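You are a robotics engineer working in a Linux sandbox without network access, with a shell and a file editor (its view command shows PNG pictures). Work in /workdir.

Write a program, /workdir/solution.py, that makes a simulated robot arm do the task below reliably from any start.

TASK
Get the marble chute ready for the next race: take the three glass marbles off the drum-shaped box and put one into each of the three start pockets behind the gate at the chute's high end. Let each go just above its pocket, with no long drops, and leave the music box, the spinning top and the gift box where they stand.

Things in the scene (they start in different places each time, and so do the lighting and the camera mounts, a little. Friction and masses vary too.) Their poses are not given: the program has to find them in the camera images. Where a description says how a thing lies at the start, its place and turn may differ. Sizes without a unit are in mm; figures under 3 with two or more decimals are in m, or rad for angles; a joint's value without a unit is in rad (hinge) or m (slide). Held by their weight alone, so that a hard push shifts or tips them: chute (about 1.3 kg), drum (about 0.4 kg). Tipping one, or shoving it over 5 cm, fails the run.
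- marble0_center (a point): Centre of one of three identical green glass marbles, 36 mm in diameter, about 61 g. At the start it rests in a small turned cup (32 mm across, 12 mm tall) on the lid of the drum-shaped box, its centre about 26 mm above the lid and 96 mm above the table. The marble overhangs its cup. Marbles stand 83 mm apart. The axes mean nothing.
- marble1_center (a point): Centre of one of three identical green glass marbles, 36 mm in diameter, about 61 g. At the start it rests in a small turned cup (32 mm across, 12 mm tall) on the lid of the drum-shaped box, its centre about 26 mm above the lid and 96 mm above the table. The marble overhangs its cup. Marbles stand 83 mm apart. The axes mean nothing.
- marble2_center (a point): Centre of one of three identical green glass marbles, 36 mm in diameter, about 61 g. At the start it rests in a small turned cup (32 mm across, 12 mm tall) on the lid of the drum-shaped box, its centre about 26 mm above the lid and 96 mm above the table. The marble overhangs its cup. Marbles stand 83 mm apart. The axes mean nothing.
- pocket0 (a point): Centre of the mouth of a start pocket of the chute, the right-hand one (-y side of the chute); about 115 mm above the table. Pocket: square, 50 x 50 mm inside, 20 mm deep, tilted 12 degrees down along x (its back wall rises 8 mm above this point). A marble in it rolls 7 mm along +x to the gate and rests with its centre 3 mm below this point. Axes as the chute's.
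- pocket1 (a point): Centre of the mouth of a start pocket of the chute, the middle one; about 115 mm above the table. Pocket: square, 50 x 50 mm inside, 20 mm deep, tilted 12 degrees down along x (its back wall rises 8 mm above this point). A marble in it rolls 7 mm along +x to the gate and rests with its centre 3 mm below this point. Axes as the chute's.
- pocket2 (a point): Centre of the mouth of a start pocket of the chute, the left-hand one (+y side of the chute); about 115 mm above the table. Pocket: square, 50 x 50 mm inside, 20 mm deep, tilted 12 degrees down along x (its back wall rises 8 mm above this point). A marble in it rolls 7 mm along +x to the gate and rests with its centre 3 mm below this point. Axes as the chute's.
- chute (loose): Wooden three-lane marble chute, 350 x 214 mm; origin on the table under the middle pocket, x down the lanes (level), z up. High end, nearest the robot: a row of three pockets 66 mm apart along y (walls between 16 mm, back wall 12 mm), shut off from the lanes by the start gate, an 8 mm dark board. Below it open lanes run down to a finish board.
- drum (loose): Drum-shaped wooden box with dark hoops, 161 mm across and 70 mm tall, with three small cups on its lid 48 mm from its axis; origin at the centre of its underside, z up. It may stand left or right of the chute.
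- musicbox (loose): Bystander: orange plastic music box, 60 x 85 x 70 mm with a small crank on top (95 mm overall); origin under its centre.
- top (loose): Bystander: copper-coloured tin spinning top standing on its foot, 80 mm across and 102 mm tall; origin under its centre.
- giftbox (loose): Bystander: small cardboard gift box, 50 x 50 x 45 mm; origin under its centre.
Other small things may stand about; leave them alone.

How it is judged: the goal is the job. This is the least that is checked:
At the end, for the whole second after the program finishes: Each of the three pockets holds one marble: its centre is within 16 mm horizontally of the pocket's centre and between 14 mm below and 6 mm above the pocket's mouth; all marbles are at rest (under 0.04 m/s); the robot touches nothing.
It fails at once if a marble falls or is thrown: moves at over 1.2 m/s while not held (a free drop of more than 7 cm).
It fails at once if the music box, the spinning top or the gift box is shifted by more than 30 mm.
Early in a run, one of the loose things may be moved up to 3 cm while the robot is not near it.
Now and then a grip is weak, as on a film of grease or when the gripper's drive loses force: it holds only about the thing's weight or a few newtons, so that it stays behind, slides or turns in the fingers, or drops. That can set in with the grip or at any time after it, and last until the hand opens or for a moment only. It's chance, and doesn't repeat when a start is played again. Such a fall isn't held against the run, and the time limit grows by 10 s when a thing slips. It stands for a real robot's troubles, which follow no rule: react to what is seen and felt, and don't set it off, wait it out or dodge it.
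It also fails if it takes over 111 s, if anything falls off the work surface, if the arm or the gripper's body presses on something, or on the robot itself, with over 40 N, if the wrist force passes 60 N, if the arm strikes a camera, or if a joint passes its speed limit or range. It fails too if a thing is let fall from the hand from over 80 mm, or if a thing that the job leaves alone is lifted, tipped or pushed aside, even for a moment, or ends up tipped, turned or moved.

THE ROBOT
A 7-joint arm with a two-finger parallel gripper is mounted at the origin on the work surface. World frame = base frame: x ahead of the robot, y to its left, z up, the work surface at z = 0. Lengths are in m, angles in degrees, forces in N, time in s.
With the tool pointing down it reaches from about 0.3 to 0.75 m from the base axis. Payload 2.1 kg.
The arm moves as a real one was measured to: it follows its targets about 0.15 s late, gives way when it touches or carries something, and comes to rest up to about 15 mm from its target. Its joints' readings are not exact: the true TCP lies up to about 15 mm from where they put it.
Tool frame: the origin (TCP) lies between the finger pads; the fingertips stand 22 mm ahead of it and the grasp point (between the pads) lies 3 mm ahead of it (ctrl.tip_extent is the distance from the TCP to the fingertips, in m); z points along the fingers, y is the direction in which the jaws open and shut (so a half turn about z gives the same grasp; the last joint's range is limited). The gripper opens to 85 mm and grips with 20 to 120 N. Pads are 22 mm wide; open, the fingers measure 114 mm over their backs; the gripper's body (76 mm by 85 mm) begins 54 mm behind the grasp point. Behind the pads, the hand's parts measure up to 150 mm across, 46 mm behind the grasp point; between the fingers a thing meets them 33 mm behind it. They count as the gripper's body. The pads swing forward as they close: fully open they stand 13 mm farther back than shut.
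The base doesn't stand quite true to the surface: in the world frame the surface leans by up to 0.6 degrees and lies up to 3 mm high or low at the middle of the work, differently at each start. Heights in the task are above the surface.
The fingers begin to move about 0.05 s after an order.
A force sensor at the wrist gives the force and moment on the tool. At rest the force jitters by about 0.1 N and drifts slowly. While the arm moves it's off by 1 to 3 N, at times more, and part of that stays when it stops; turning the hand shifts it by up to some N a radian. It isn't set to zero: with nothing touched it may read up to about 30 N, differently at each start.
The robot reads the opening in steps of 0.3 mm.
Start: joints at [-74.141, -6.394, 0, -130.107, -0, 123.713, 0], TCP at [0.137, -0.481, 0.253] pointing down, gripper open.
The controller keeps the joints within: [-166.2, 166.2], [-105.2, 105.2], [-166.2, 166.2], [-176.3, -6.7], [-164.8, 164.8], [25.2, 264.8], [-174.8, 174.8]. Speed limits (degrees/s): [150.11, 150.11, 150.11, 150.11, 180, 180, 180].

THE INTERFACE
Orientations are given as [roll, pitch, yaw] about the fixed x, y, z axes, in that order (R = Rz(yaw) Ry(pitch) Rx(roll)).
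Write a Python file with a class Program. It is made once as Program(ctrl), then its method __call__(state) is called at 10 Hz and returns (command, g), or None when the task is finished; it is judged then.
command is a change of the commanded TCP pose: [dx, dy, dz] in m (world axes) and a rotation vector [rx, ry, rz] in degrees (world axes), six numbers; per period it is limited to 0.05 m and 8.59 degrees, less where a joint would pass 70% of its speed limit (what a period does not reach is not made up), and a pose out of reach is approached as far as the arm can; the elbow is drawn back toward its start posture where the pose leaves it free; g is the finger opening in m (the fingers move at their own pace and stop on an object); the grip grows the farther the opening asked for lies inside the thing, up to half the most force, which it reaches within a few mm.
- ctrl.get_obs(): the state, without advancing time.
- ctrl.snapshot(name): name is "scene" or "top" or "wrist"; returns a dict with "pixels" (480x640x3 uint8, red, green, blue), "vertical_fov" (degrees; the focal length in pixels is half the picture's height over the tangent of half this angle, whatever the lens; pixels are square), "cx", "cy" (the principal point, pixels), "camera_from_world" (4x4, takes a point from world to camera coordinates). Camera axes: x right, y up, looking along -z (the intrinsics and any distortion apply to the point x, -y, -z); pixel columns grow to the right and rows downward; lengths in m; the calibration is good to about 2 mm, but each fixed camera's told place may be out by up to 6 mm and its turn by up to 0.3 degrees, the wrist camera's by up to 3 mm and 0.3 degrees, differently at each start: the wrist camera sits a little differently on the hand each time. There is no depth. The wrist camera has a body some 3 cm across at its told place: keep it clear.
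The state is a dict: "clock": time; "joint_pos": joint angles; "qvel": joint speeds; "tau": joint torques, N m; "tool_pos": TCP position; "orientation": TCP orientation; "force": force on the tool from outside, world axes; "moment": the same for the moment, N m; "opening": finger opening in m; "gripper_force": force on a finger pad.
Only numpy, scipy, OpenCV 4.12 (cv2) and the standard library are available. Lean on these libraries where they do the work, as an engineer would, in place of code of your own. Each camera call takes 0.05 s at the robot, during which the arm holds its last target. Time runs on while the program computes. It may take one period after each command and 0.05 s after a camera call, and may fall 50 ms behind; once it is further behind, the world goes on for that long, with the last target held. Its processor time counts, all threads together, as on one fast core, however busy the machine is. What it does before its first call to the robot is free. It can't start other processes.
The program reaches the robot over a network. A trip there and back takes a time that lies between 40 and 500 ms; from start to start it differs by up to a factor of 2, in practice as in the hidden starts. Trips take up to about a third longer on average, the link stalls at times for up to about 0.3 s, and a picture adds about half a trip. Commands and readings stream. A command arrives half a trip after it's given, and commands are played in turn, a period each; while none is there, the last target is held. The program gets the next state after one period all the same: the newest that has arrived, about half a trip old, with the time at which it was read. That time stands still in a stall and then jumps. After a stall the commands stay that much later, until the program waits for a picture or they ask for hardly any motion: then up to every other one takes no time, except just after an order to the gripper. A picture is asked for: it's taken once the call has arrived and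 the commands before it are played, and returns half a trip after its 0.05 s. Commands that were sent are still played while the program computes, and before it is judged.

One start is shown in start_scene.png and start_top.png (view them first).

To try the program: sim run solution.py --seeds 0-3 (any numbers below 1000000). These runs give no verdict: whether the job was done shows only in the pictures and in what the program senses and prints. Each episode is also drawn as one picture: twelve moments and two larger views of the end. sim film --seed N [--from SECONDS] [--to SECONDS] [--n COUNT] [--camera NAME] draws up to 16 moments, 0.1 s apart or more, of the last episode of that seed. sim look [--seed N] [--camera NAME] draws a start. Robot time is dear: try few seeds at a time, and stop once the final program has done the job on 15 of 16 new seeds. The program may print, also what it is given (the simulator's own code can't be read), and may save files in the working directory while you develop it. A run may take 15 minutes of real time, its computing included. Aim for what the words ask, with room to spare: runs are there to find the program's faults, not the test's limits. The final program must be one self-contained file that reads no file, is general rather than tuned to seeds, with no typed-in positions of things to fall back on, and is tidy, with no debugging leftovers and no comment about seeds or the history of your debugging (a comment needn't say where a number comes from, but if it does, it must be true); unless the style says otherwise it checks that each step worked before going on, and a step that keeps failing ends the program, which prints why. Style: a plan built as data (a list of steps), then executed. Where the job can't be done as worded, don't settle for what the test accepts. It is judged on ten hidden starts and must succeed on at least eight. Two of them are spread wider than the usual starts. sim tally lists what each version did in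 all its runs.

View /workdir/start_scene.png

View /workdir/start_top.png

```bash
cd /workdir; ls -la; sim --help; sim run --help; sim look --help; sim film --help; nproc; python -V
```

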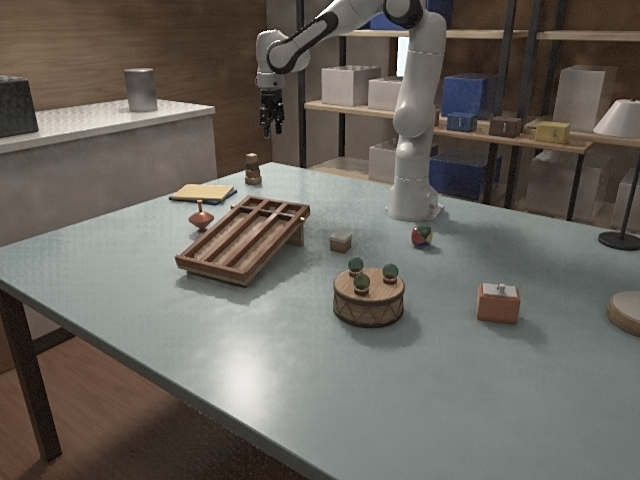

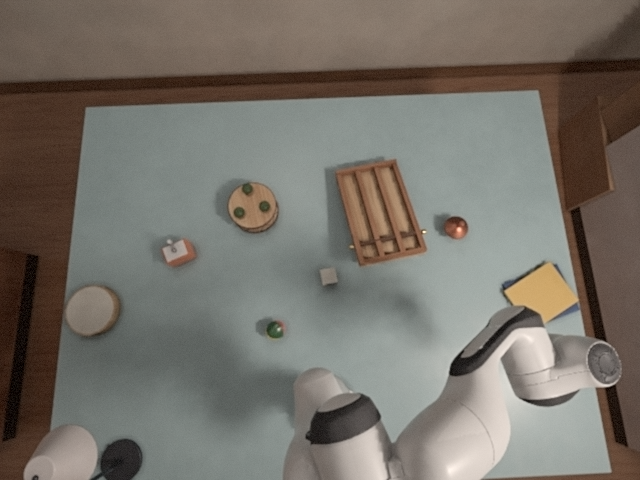

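```text
total 800
drwxr-xr-x  3 agent agent   4096 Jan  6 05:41 .
drwxr-xr-x 23 root  root    4096 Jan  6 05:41 ..
drwxr-xr-x  2 agent agent   4096 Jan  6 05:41 pics
-rw-r--r--  1 agent agent 410825 Jan  1  1970 start_scene.png
-rw-r--r--  1 agent agent 391092 Jan  1  1970 start_top.png
usage: sim [-h] {run,look,film,tally} ...

positional arguments:
  {run,look,film,tally}

options:
  -h, --help            show this help message and exit
usage: sim run [-h] [--seeds SEEDS] [--film] program

positional arguments:
  program

options:
  -h, --help     show this help message and exit
  --seeds SEEDS
  --film
usage: sim look [-h] [--seed SEED] [--camera CAMERA]

options:
  -h, --help       show this help message and exit
  --seed SEED
  --camera CAMERA
usage: sim film [-h] [--seed SEED] [--from START] [--to STOP] [--n N]
                [--camera CAMERA]

options:
  -h, --help       show this help message and exit
  --seed SEED
  --from START
  --to STOP
  --n N
  --camera CAMERA
4
Python 3.13.15
```

```bash
cd /workdir; for s in 1 2 3 4 5 6; do sim look --seed $s --camera top; done; sim look --seed 1 --camera wrist; sim look --seed 1; ls -la pics; sim tally; python -c "import cv2, scipy, numpy; print(cv2.__version__, scipy.__version__, numpy.__version__)"; pip list 2>/dev/null
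```

```text
picture: /workdir/pics/look_1.png
picture: /workdir/pics/look_2.png
picture: /workdir/pics/look_3.png
picture: /workdir/pics/look_4.png
picture: /workdir/pics/look_5.png
picture: /workdir/pics/look_6.png
picture: /workdir/pics/look_7.png
picture: /workdir/pics/look_8.png
total 3052
drwxr-xr-x 2 agent agent   4096 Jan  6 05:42 .
drwxr-xr-x 3 agent agent   4096 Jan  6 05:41 ..
-rw-r--r-- 1 agent agent 381054 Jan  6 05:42 look_1.png
-rw-r--r-- 1 agent agent 395369 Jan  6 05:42 look_2.png
-rw-r--r-- 1 agent agent 389777 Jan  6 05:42 look_3.png
-rw-r--r-- 1 agent agent 387876 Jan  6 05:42 look_4.png
-rw-r--r-- 1 agent agent 393354 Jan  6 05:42 look_5.png
-rw-r--r-- 1 agent agent 386330 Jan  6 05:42 look_6.png
-rw-r--r-- 1 agent agent 363157 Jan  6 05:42 look_7.png
-rw-r--r-- 1 agent agent 399893 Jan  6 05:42 look_8.png
no runs yet
4.12.0 1.16.1 2.3.5
```

```bash
cd /workdir; python -c "
import cv2,numpy as np
I=[cv2.imread(f'pics/look_{i}.png') for i in range(1,9)]
print([i.shape for i in I])
cv2.imwrite('m.png',np.vstack([np.hstack(I[0:3]),np.hstack(I[3:6]),np.hstack(I[6:8]+[I[7]*0])]))"
```

View /workdir/m.png

```text
[(480, 640, 3), (480, 640, 3), (480, 640, 3), (480, 640, 3), (480, 640, 3), (480, 640, 3), (480, 640, 3), (480, 640, 3)]
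```

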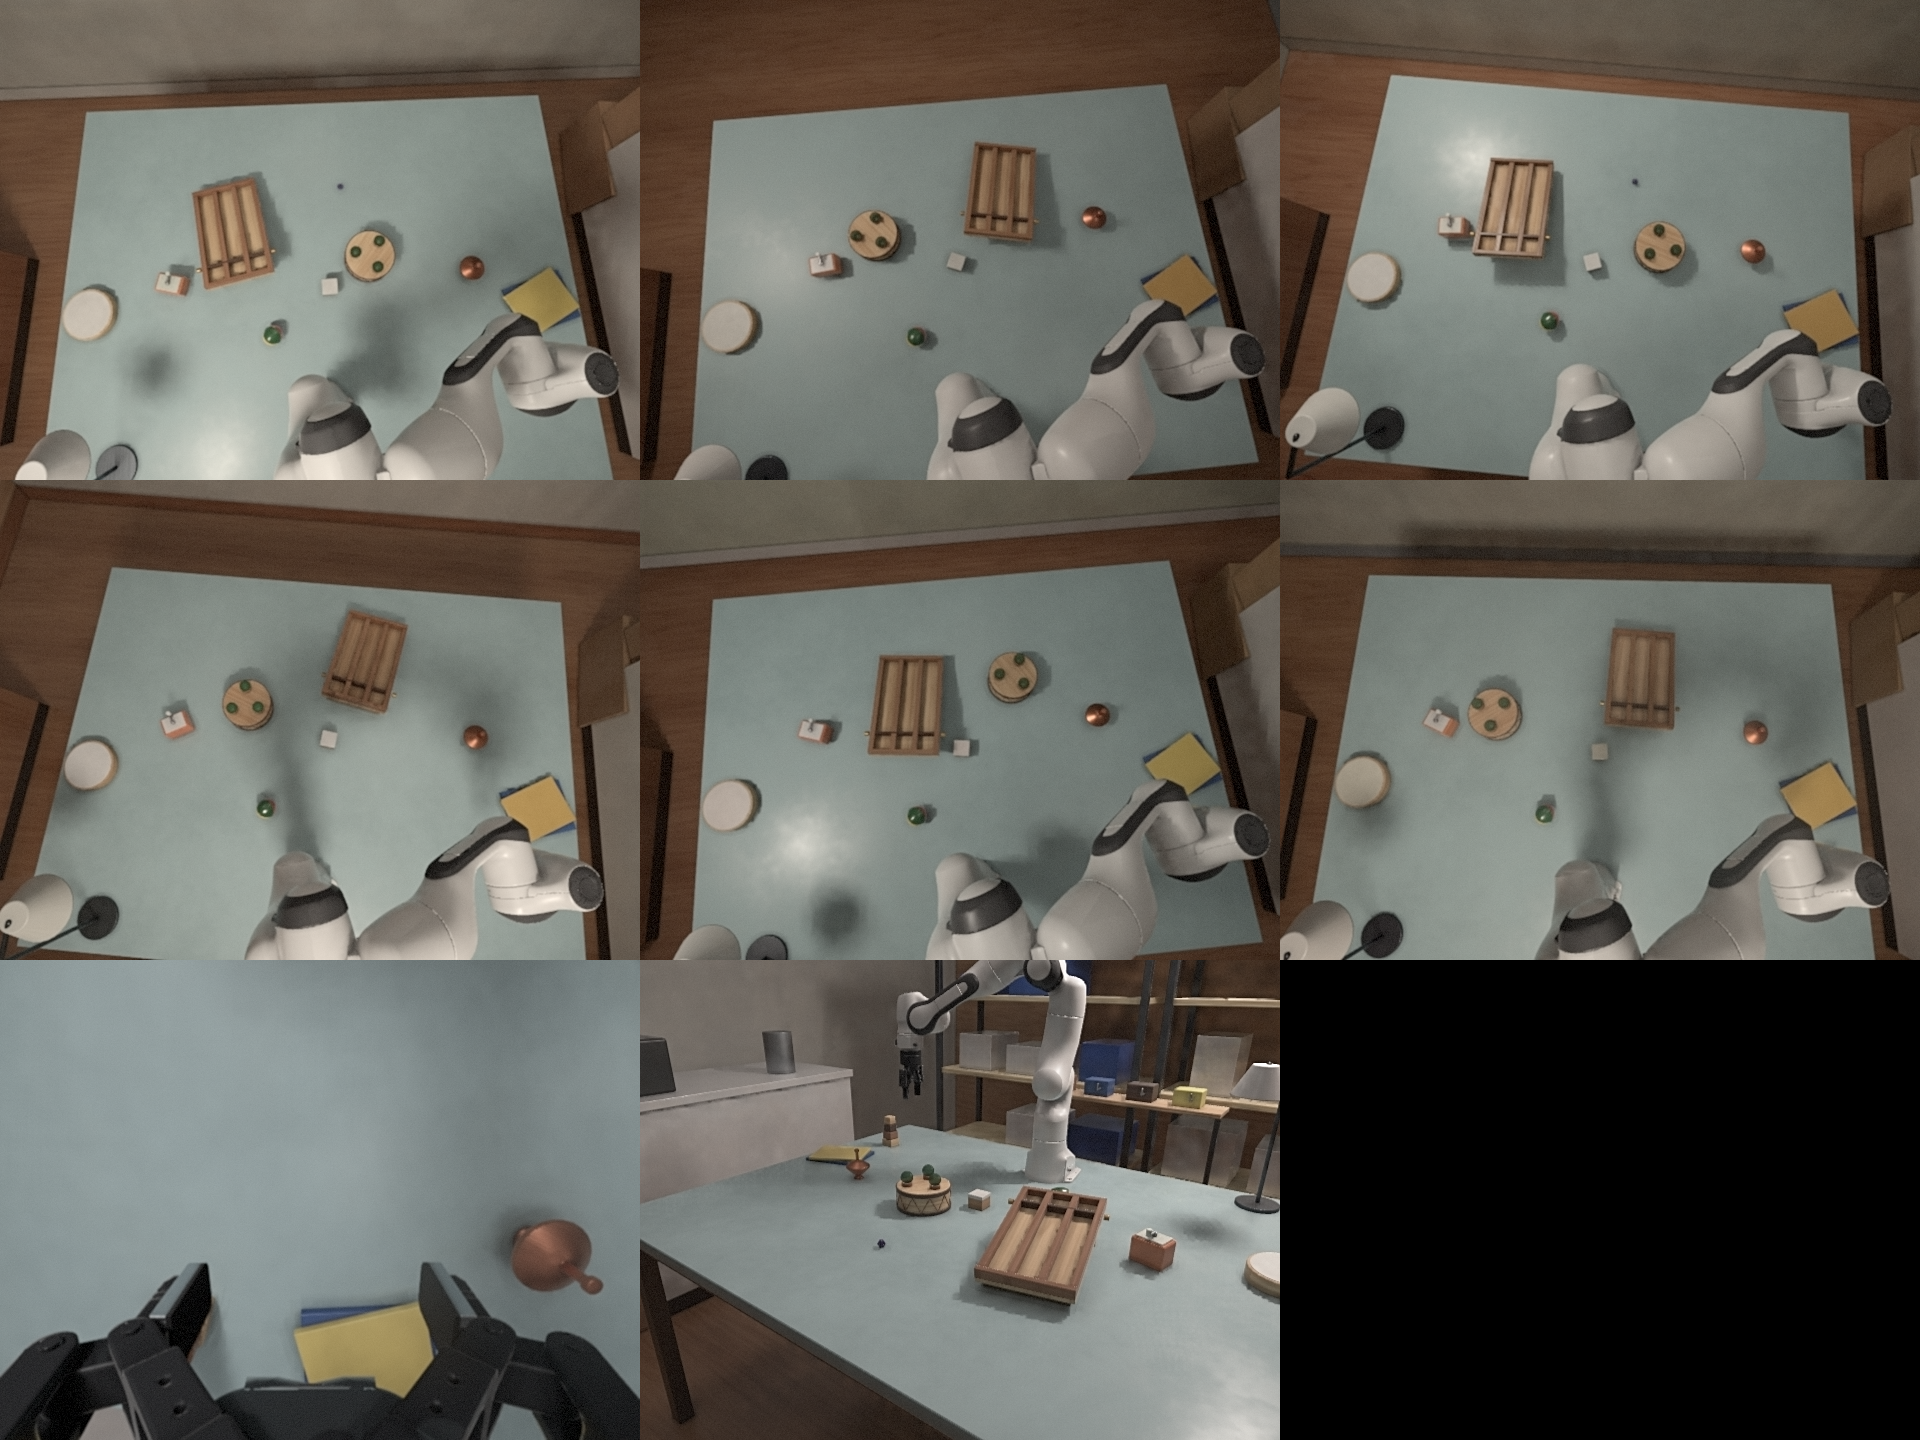

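```bash
cd /workdir; mkdir -p data; cat > probe0.py <<'E'
import numpy as np, pickle, time, os
class Program:
    def __init__(s,ctrl):
        s.c=ctrl
    def __call__(s,st):
        d={n:s.c.snapshot(n) for n in ('top','scene','wrist')}
        d['st']=st
        k=len(os.listdir('/workdir/data'))
        pickle.dump(d,open(f'/workdir/data/start_{k}.pkl','wb'))
        np.set_printoptions(precision=4,suppress=True)
        print(st, s.c.tip_extent,[a for a in dir(s.c) if a[0]!='_'])
        for n in ('top','scene','wrist'):
            print(n,{k:v for k,v in d[n].items() if k!='pixels'}); print(np.linalg.inv(d[n]['camera_from_world']))
        print(s.c.get_obs()['clock'])
        return None
E
time sim run probe0.py --seeds 0-1; ls data
```

```text
seed 0: ran (2.58 s)
  peaks (forces smoothed over 0.04 s; joint_speed as a share of its limit): {'wrist_N': 0.08, 'joint_speed': 0.0}
  printed:
    {'clock': 0.0, 'joint_pos': array([ -74.1409,   -6.0684,    0.0003, -130.0655,    0.    ,  123.7216,
              0.0003]), 'qvel': array([-0.0631,  0.021 , -0.0254,  0.0379,  0.0268,  0.0673, -0.0497]), 'tau': array([ -0.0845, -28.0141,  -0.1385,  23.6283,   0.6617,   2.5812,
            -0.0436]), 'tool_pos': array([ 0.1366, -0.4809,  0.2508]), 'orientation': array([180.    ,   0.2754, -74.1409]), 'force': array([ 2.5691,  4.8361, -8.0939]), 'moment': array([ 0.1577, -0.0059,  0.0446]), 'gripper_force': 0.0, 'opening': 0.085428} 0.022 ['PlanningError', 'get_obs', 'snapshot', 'tip_extent']
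    top {'vertical_fov': 65.25710773799354, 'cx': 324.98508132519316, 'cy': 237.97710433983283, 'camera_from_world': array([[-0.0237, -0.9997, -0.0078, -0.0206],
           [ 0.9737, -0.0249,  0.2263, -0.5116],
           [-0.2264, -0.0023,  0.974 , -1.1411],
           [ 0.    ,  0.    ,  0.    ,  1.    ]])}
    [[-0.0237  0.9737 -0.2264  0.2393]
     [-0.9997 -0.0249 -0.0023 -0.0359]
     [-0.0078  0.2263  0.974   1.2271]
     [ 0.      0.      0.      1.    ]]
    scene {'vertical_fov': 49.85624006229476, 'cx': 319.6667258525164, 'cy': 235.80897659470352, 'camera_from_world': array([[-0.6084,  0.7935,  0.0133,  0.3083],
           [-0.307 , -0.2508,  0.9181,  0.0649],
           [ 0.7318,  0.5545,  0.3962, -1.7851],
           [ 0.    ,  0.    ,  0.    ,  1.    ]])}
    [[-0.6084 -0.307   0.7318  1.5139]
     [ 0.7935 -0.2508  0.5545  0.7615]
     [ 0.0133  0.9181  0.3962  0.6436]
     [ 0.      0.      0.      1.    ]]
    wrist {'vertical_fov': 67.7194343482565, 'cx': 321.5338267260183, 'cy': 234.20328624019672, 'camera_from_world': array([[ 0.962 ,  0.273 ,  0.0011, -0.0013],
           [-0.2605,  0.9192, -0.2953,  0.5142],
           [-0.0817,  0.2838,  0.9554, -0.2298],
           [ 0.    ,  0.    ,  0.    ,  1.    ]])}
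    [[ 0.962  -0.2605 -0.0817  0.1164]
     [ 0.273   0.9192  0.2838 -0.4071]
     [ 0.0011 -0.2953  0.9554  0.3714]
     [ 0.      0.      0.      1.    ]]
    1.1667
seed 1: ran (2.94 s)
  peaks (forces smoothed over 0.04 s; joint_speed as a share of its limit): {'wrist_N': 0.05, 'joint_speed': 0.0}
  printed:
    {'clock': 0.0, 'joint_pos': array([ -74.1407,   -6.0687,    0.    , -130.0657,    0.    ,  123.722 ,
             -0.0001]), 'qvel': array([-0.0495,  0.0225,  0.0574,  0.0683,  0.0338,  0.0003, -0.0753]), 'tau': array([  0.1812, -28.0536,   0.1693,  23.658 ,   0.7102,   2.5931,
            -0.0445]), 'tool_pos': array([ 0.1366, -0.4809,  0.2508]), 'orientation': array([-180.    ,    0.2751,  -74.1406]), 'force': array([ 0.6921, -4.6829, -2.0891]), 'moment': array([ 0.0127, -0.0124,  0.0152]), 'gripper_force': 0.0, 'opening': 0.085428} 0.022 ['PlanningError', 'get_obs', 'snapshot', 'tip_extent']
    top {'vertical_fov': 65.25710773799354, 'cx': 324.98508132519316, 'cy': 237.97710433983283, 'camera_from_world': array([[-0.0382, -0.9992, -0.0091,  0.0024],
           [ 0.9734, -0.0392,  0.2257, -0.508 ],
           [-0.2259, -0.0002,  0.9742, -1.163 ],
           [ 0.    ,  0.    ,  0.    ,  1.    ]])}
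    [[-0.0382  0.9734 -0.2259  0.2319]
     [-0.9992 -0.0392 -0.0002 -0.0178]
     [-0.0091  0.2257  0.9742  1.2476]
     [ 0.      0.      0.      1.    ]]
    scene {'vertical_fov': 49.85624006229476, 'cx': 319.6667258525164, 'cy': 235.80897659470352, 'camera_from_world': array([[-0.5933,  0.8049,  0.0123,  0.2968],
           [-0.2933, -0.2304,  0.9278,  0.0708],
           [ 0.7496,  0.5469,  0.3728, -1.7671],
           [ 0.    ,  0.    ,  0.    ,  1.    ]])}
    [[-0.5933 -0.2933  0.7496  1.5215]
     [ 0.8049 -0.2304  0.5469  0.7439]
     [ 0.0123  0.9278  0.3728  0.5894]
     [ 0.      0.      0.      1.    ]]
    wrist {'vertical_fov': 67.7194343482565, 'cx': 321.5338267260183, 'cy': 234.20328624019672, 'camera_from_world': array([[ 0.962 ,  0.273 ,  0.0011, -0.0013],
           [-0.2605,  0.9192, -0.2953,  0.5142],
           [-0.0817,  0.2838,  0.9554, -0.2298],
           [ 0.    ,  0.    ,  0.    ,  1.    ]])}
    [[ 0.962  -0.2605 -0.0817  0.1164]
     [ 0.273   0.9192  0.2838 -0.4071]
     [ 0.0011 -0.2953  0.9554  0.3714]
     [ 0.      0.      0.      1.    ]]
    1.45
2 run
start_0.pkl
start_1.pkl

real	0m8.117s
user	0m0.021s
sys	0m0.008s
```

```bash
cd /workdir; cat > util.py <<'E'
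import numpy as np, cv2, pickle
def load(f): return pickle.load(open(f,'rb'))
def K(s):
    f=240/np.tan(np.radians(s['vertical_fov'])/2); return f,s['cx'],s['cy']
def proj(s,P):
    f,cx,cy=K(s); T=s['camera_from_world']; p=np.asarray(P)@T[:3,:3].T+T[:3,3]
    return np.stack([cx+f*p[...,0]/-p[...,2],cy-f*p[...,1]/-p[...,2]],-1)
def back(s,uv,z):
    f,cx,cy=K(s); T=np.linalg.inv(s['camera_from_world']); d=T[:3,:3]@np.array([(uv[0]-cx)/f,-(uv[1]-cy)/f,-1])
    return T[:3,3]+d*(z-T[2,3])/d[2]
E
python -c "
from util import *
o=[]
for k in (0,1):
    d=load(f'data/start_{k}.pkl'); 
    o.append(cv2.resize(d['top']['pixels'][140:320,170:470,::-1],None,fx=4,fy=4,interpolation=cv2.INTER_CUBIC))
cv2.imwrite('m.png',np.vstack(o))
d=load('data/start_0.pkl');print(back(d['top'],(250,202),.096),back(d['top'],(389,249),.115))
d=load('data/start_1.pkl');print(back(d['top'],(371,253),.096),back(d['top'],(238,270),.115))
"
```

View /workdir/m.png

```text
[0.62790313 0.22000579 0.096     ] [ 0.45178215 -0.21296269  0.115     ]
[ 0.45131138 -0.17320535  0.096     ] [0.40609805 0.22918696 0.115     ]
```

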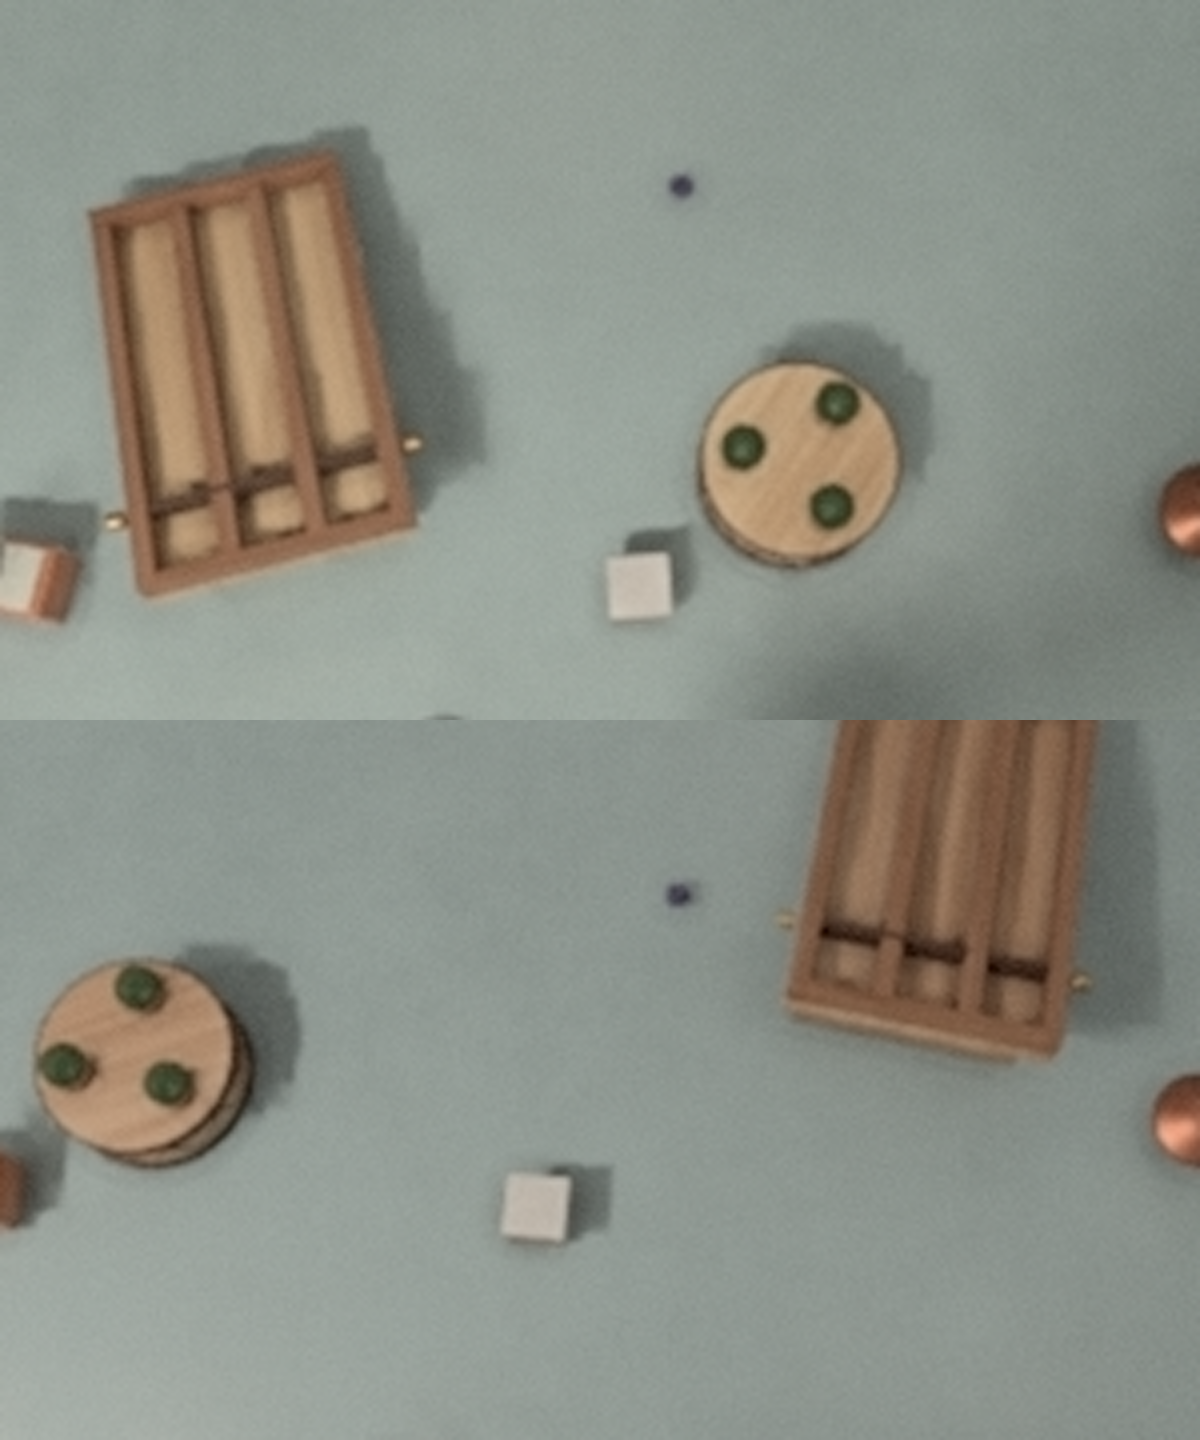

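```bash
cd /workdir; python -c "
from util import *
d=load('data/start_0.pkl');print([back(d['top'],(170+u/4-.4,140+v/4-.4),.096) for u,v in((836,402),(743,447),(831,507))],[back(d['top'],(170+u/4-.4,140+v/4-.4),.115) for u,v in ((187,535),(272,510),(357,487))])
"
cat > probe1.py <<'E'
import numpy as np, pickle
from scipy.spatial.transform import Rotation as Ro
def rot(yaw): return Ro.from_euler('xyz',[180,0,yaw],degrees=True)
class Program:
    def __init__(s,ctrl):
        s.c=ctrl; s.gen=s.run(); s.g=.085; s.log=[]; s.pics=[]
    def __call__(s,st):
        s.st=st
        r=next(s.gen,None)
        if r is None:
            pickle.dump((s.log,s.pics),open('/workdir/data/probe1.pkl','wb')); return None
        s.log.append((st,s.p.copy()))
        return r,s.g
    def move(s,p,yaw,v=.3,wait=10):
        p=np.array(p); d=p-s.p; w=(rot(yaw)*s.R.inv()).as_rotvec(degrees=True)
        n=int(max(4,np.linalg.norm(d)/v*15,np.linalg.norm(w)/70*15))
        u=np.linspace(0,1,n+1); u=np.diff(u*u*(3-2*u))
        for a in u:
            s.p=s.p+a*d; yield np.r_[a*d,a*w]
        s.R=rot(yaw)
        for i in range(wait): yield np.zeros(6)
        print(s.st['clock'],p,(s.st['tool_pos']-p)*1000,s.st['orientation'],s.st['force'])
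    def snap(s,n='wrist'):
        d=s.c.snapshot(n); d['st']=s.c.get_obs(); s.pics.append(d)
    def run(s):
        np.set_printoptions(precision=3,suppress=True)
        s.p=s.st['tool_pos'].copy(); s.R=Ro.from_euler('xyz',s.st['orientation'],degrees=True)
        yield from s.move([.46,-.17,.24],0); s.snap()
        yield from s.move([.46,-.17,.17],0); s.snap()
        yield from s.move([.50,-.17,.17],0); s.snap()
        yield from s.move([.42,.23,.26],14); s.snap()
        yield from s.move([.42,.23,.19],14); s.snap()
        s.g=.036
        yield from s.move([.46,.24,.19],14); s.snap()
        yield from s.move([.42,.23,.16],14); s.snap()
        s.g=0
        yield from s.move([.56,.26,.26],14); s.snap();s.snap('scene')
        yield np.zeros(6)
E
```

```text
[array([ 0.48525209, -0.18579027,  0.096     ]), array([ 0.45220126, -0.11074275,  0.096     ]), array([ 0.40228557, -0.17606616,  0.096     ])] [array([0.39739153, 0.31699645, 0.115     ]), array([0.41403231, 0.25251758, 0.115     ]), array([0.42923158, 0.1876115 , 0.115     ])]
```

```bash
cd /workdir; sed -i 's/,14)/,14)/; s/\.42,\.23/.42,.25/g; s/\.46,\.24/.46,.26/' probe1.py; sim run probe1.py --seeds 1; python -c "
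from util import *
log,p=load('data/probe1.pkl')
I=[x['pixels'][...,::-1] for x in p]
cv2.imwrite('m.png',np.vstack([np.hstack(I[i:i+3]) for i in (0,3,6)]))"
```

View /workdir/m.png

```text
seed 1: ran (21.68 s)
  peaks (forces smoothed over 0.04 s; joint_speed as a share of its limit): {'wrist_N': 2.2, 'joint_speed': 0.37}
  printed:
    3.05 [ 0.46 -0.17  0.24] [-3.12   2.559  0.146] [-179.407   -0.035   -1.003] [ 1.102 -3.026 -2.127]
    5.0 [ 0.46 -0.17  0.17] [ 0.291  1.452 -2.478] [-178.968    0.079    0.21 ] [ 1.074 -3.284 -1.9  ]
    6.975 [ 0.5  -0.17  0.17] [ 0.907  1.302 -1.909] [-179.34    -1.094    0.865] [ 1.092 -2.78  -1.968]
    10.6583 [0.42 0.25 0.26] [ 1.111  1.55  -0.893] [-179.203   -1.543   15.05 ] [ 0.927 -2.711 -1.973]
    12.6417 [0.42 0.25 0.19] [-1.874  0.82  -2.445] [-179.381    0.874   15.011] [ 0.836 -2.601 -1.924]
    14.5917 [0.46 0.26 0.19] [-1.082  1.434 -1.955] [-179.154   -0.284   14.657] [ 1.008 -2.611 -2.184]
    16.5417 [0.42 0.25 0.16] [ 0.678  1.052 -1.703] [-179.85     1.073   15.043] [ 0.822 -2.66  -2.125]
    18.9167 [0.56 0.26 0.26] [ 1.97   2.518 -1.98 ] [-179.369   -1.432   13.023] [ 1.013 -2.818 -2.02 ]
seed 1 drawn, picture: /workdir/pics/film_3_1.png
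1 run
```

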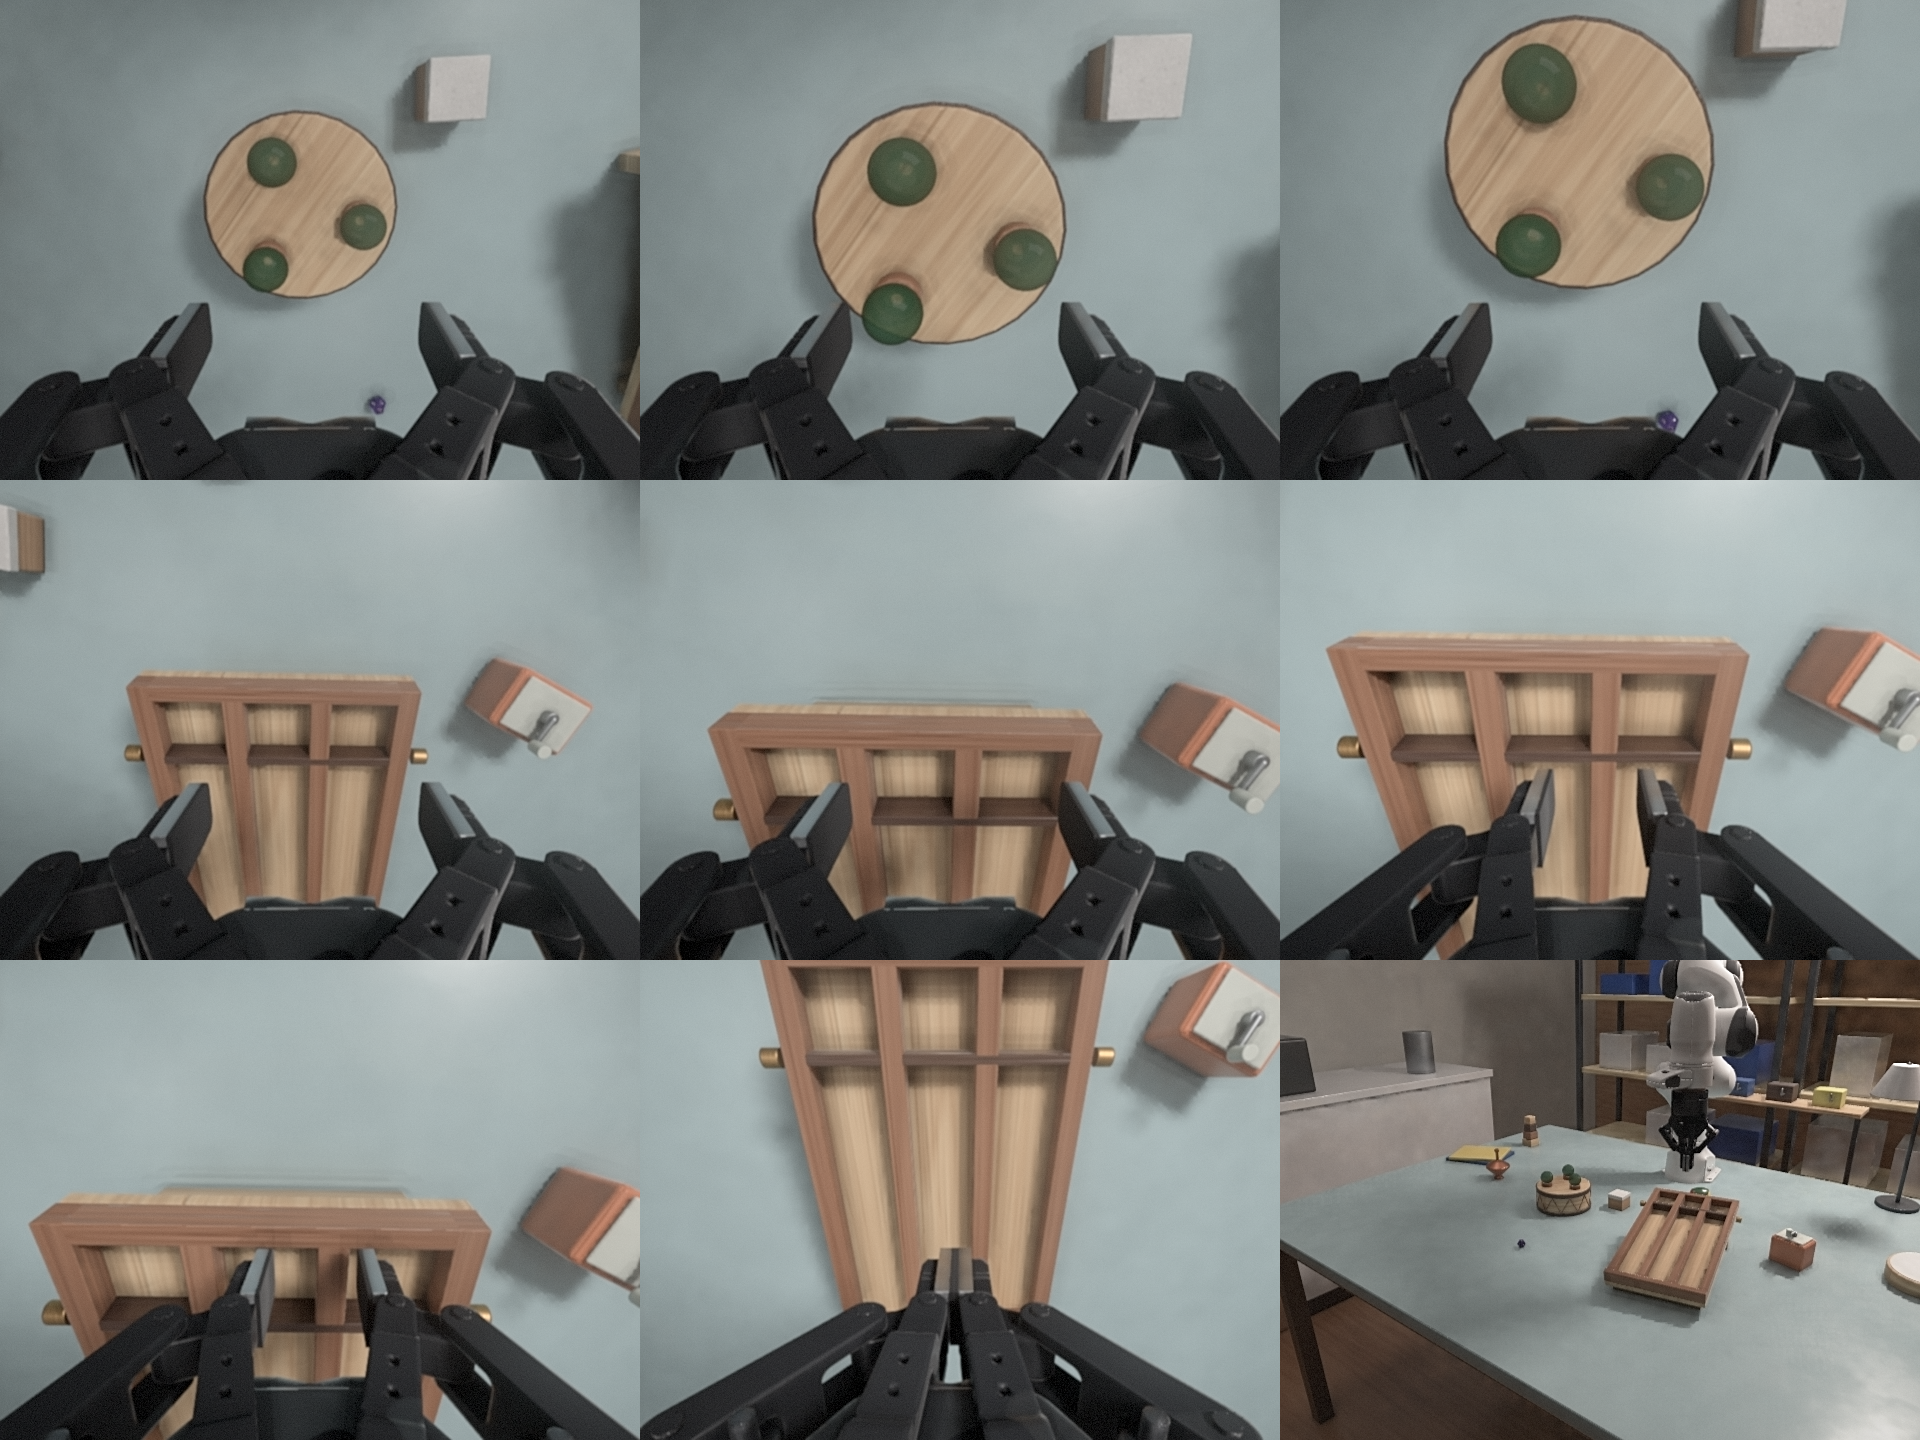

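```bash
cd /workdir; python -c "
from util import *
log,p=load('data/probe1.pkl')
o=[]
for i in (1,3,5):
    x=cv2.GaussianBlur(p[i]['pixels'].astype(np.float32),(0,0),.8)+4; L=np.log(x)
    a=L[...,0]-L[...,1]; b=L[...,1]-L[...,2]
    o.append(np.hstack([np.clip(128+a*250,0,255),np.clip(60+b*300,0,255),np.clip(x[...,1]*1.3,0,255)]))
cv2.imwrite('m.png',np.vstack(o).astype(np.uint8))
cv2.imwrite('m2.png',cv2.resize(p[5]['pixels'][130:350,30:500,::-1],None,fx=4,fy=4,interpolation=cv2.INTER_CUBIC))
for s in p[:8]:
    from scipy.spatial.transform import Rotation as Ro
    T=np.linalg.inv(s['camera_from_world']);R=Ro.from_euler('xyz',s['st']['orientation'],degrees=True).as_matrix()
    print(R.T@(T[:3,3]-s['st']['tool_pos']),Ro.from_matrix(R.T@T[:3,:3]).as_euler('xyz',degrees=True),s['st']['opening'])
for st,q in log[:60]: print(round(st['clock'],2),q.round(4),((st['tool_pos']-q)*1000).round(1))
"
```

View /workdir/m.png

View /workdir/m2.png

```text
[-0.07702137 -0.00083669 -0.12024079] [ 1.62546057e+02  4.17456555e-02 -8.99104585e+01] 0.085089
[-0.0770213  -0.00075525 -0.1201865 ] [ 1.62546971e+02  6.75065396e-02 -8.99763081e+01] 0.085089
[-0.0770247  -0.00073986 -0.12019764] [ 1.62538931e+02  8.41076866e-02 -8.99789456e+01] 0.085089
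[-0.07699155 -0.00069637 -0.12019951] [ 1.62535955e+02  5.49635037e-02 -8.99830054e+01] 0.085089
[-0.07700977 -0.00073338 -0.12015759] [ 1.62553109e+02  6.86099252e-02 -8.99843698e+01] 0.085089
[-0.07701806 -0.00076896 -0.12020462] [ 1.62550698e+02  8.02143604e-02 -8.99845517e+01] 0.035934
[-0.07700549 -0.00072793 -0.12019183] [ 1.62548752e+02  6.77430661e-02 -8.99795520e+01] 0.035934
[-0.0770153  -0.00076042 -0.12019099] [ 1.62547896e+02  6.46168932e-02 -8.99843256e+01] 0.0
0.0 [ 0.1385 -0.479   0.2508] [-1.9 -1.9  0.1]
0.0 [ 0.1441 -0.4736  0.2506] [-7.5 -7.2  0.3]
0.03 [ 0.153  -0.4651  0.2503] [-16.4 -15.8   0.6]
0.15 [ 0.1648 -0.4538  0.2499] [-28.2 -27.1   0.9]
0.25 [ 0.1791 -0.44    0.2494] [-42.5 -40.9   1.4]
0.36 [ 0.1956 -0.4241  0.2488] [-59.  -56.7   2. ]
0.45 [ 0.214  -0.4065  0.2482] [-75.3 -73.7   2.5]
0.53 [ 0.2338 -0.3874  0.2476] [-89.4 -90.    2.1]
0.66 [ 0.2547 -0.3673  0.2469] [ -96.9 -101.4    0.2]
0.7 [ 0.2763 -0.3466  0.2461] [-113.4 -118.1    0.3]
0.82 [ 0.2983 -0.3254  0.2454] [-118.7 -124.3    0.4]
0.92 [ 0.3203 -0.3043  0.2447] [-130.3 -134.5    1.7]
1.04 [ 0.3419 -0.2835  0.2439] [-132.  -135.3    2.3]
1.08 [ 0.3628 -0.2634  0.2433] [-144.4 -147.3    2.8]
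1.24 [ 0.3826 -0.2444  0.2426] [-129.8 -132.5    2.6]
1.35 [ 0.401  -0.2268  0.242 ] [-125.  -126.1    3. ]
1.43 [ 0.4175 -0.2109  0.2414] [-125.8 -125.4    3.4]
1.51 [ 0.4318 -0.1971  0.2409] [-122.6 -120.8    3.6]
1.66 [ 0.4436 -0.1858  0.2405] [-103.1  -99.4    3.7]
1.73 [ 0.4525 -0.1772  0.2403] [-97.6 -91.8   3.9]
1.85 [ 0.4581 -0.1719  0.2401] [-82.9 -73.1   3.8]
1.95 [ 0.46 -0.17  0.24] [-68.4 -56.4   3.6]
2.05 [ 0.46 -0.17  0.24] [-52.3 -40.1   3.6]
2.12 [ 0.46 -0.17  0.24] [-41.  -29.3   3.3]
2.23 [ 0.46 -0.17  0.24] [-26.7 -16.    2.5]
2.31 [ 0.46 -0.17  0.24] [-18.5  -8.5   1.7]
2.46 [ 0.46 -0.17  0.24] [-7.1  1.4  0.4]
2.55 [ 0.46 -0.17  0.24] [-3.7  3.8 -0.2]
2.62 [ 0.46 -0.17  0.24] [-2.9  4.  -0.5]
2.73 [ 0.46 -0.17  0.24] [-3.1  2.9 -0.5]
2.85 [ 0.46 -0.17  0.24] [-3.3  2.1 -0.2]
2.95 [ 0.46 -0.17  0.24] [-3.2  2.3 -0. ]
3.05 [ 0.46   -0.17    0.2291] [-3.1  2.6 11.1]
3.72 [ 0.46  -0.17   0.205] [-3.1  2.6 35.3]
3.82 [ 0.46   -0.17    0.1809] [-3.1  2.6 59.4]
3.92 [ 0.46 -0.17  0.17] [-3.1  2.6 70.3]
4.01 [ 0.46 -0.17  0.17] [-3.1  2.6 70.3]
4.12 [ 0.46 -0.17  0.17] [-3.3  2.6 68.8]
4.19 [ 0.46 -0.17  0.17] [-3.3  2.5 62.8]
4.29 [ 0.46 -0.17  0.17] [-4.   2.4 43.3]
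4.42 [ 0.46 -0.17  0.17] [-5.2  2.7 11.4]
4.53 [ 0.46 -0.17  0.17] [-3.7  2.5 -5.3]
4.62 [ 0.46 -0.17  0.17] [-2.5  2.  -7.8]
4.71 [ 0.46 -0.17  0.17] [-1.   1.7 -5.6]
4.83 [ 0.46 -0.17  0.17] [ 0.1  1.6 -3. ]
4.9 [ 0.46 -0.17  0.17] [ 0.3  1.5 -2.5]
5.0 [ 0.4663 -0.17    0.17  ] [-6.   1.5 -2.5]
5.67 [ 0.48 -0.17  0.17] [-19.7   1.4  -2.5]
5.78 [ 0.4938 -0.17    0.17  ] [-33.5   1.4  -2.5]
5.88 [ 0.5  -0.17  0.17] [-39.7   1.4  -2.5]
5.97 [ 0.5  -0.17  0.17] [-39.7   1.4  -2.5]
6.09 [ 0.5  -0.17  0.17] [-38.9   1.7  -1.9]
6.18 [ 0.5  -0.17  0.17] [-33.7   2.5   0.9]
6.29 [ 0.5  -0.17  0.17] [-21.1   3.5   4.7]
6.39 [ 0.5  -0.17  0.17] [-8.6  4.1  5.1]
6.47 [ 0.5  -0.17  0.17] [-2.1  3.8  2.5]
6.58 [ 0.5  -0.17  0.17] [ 0.1  2.3 -1.4]
6.66 [ 0.5  -0.17  0.17] [ 0.1  1.3 -2.5]
6.78 [ 0.5  -0.17  0.17] [ 0.4  0.8 -2.2]
6.88 [ 0.5  -0.17  0.17] [ 0.8  1.1 -1.9]
```

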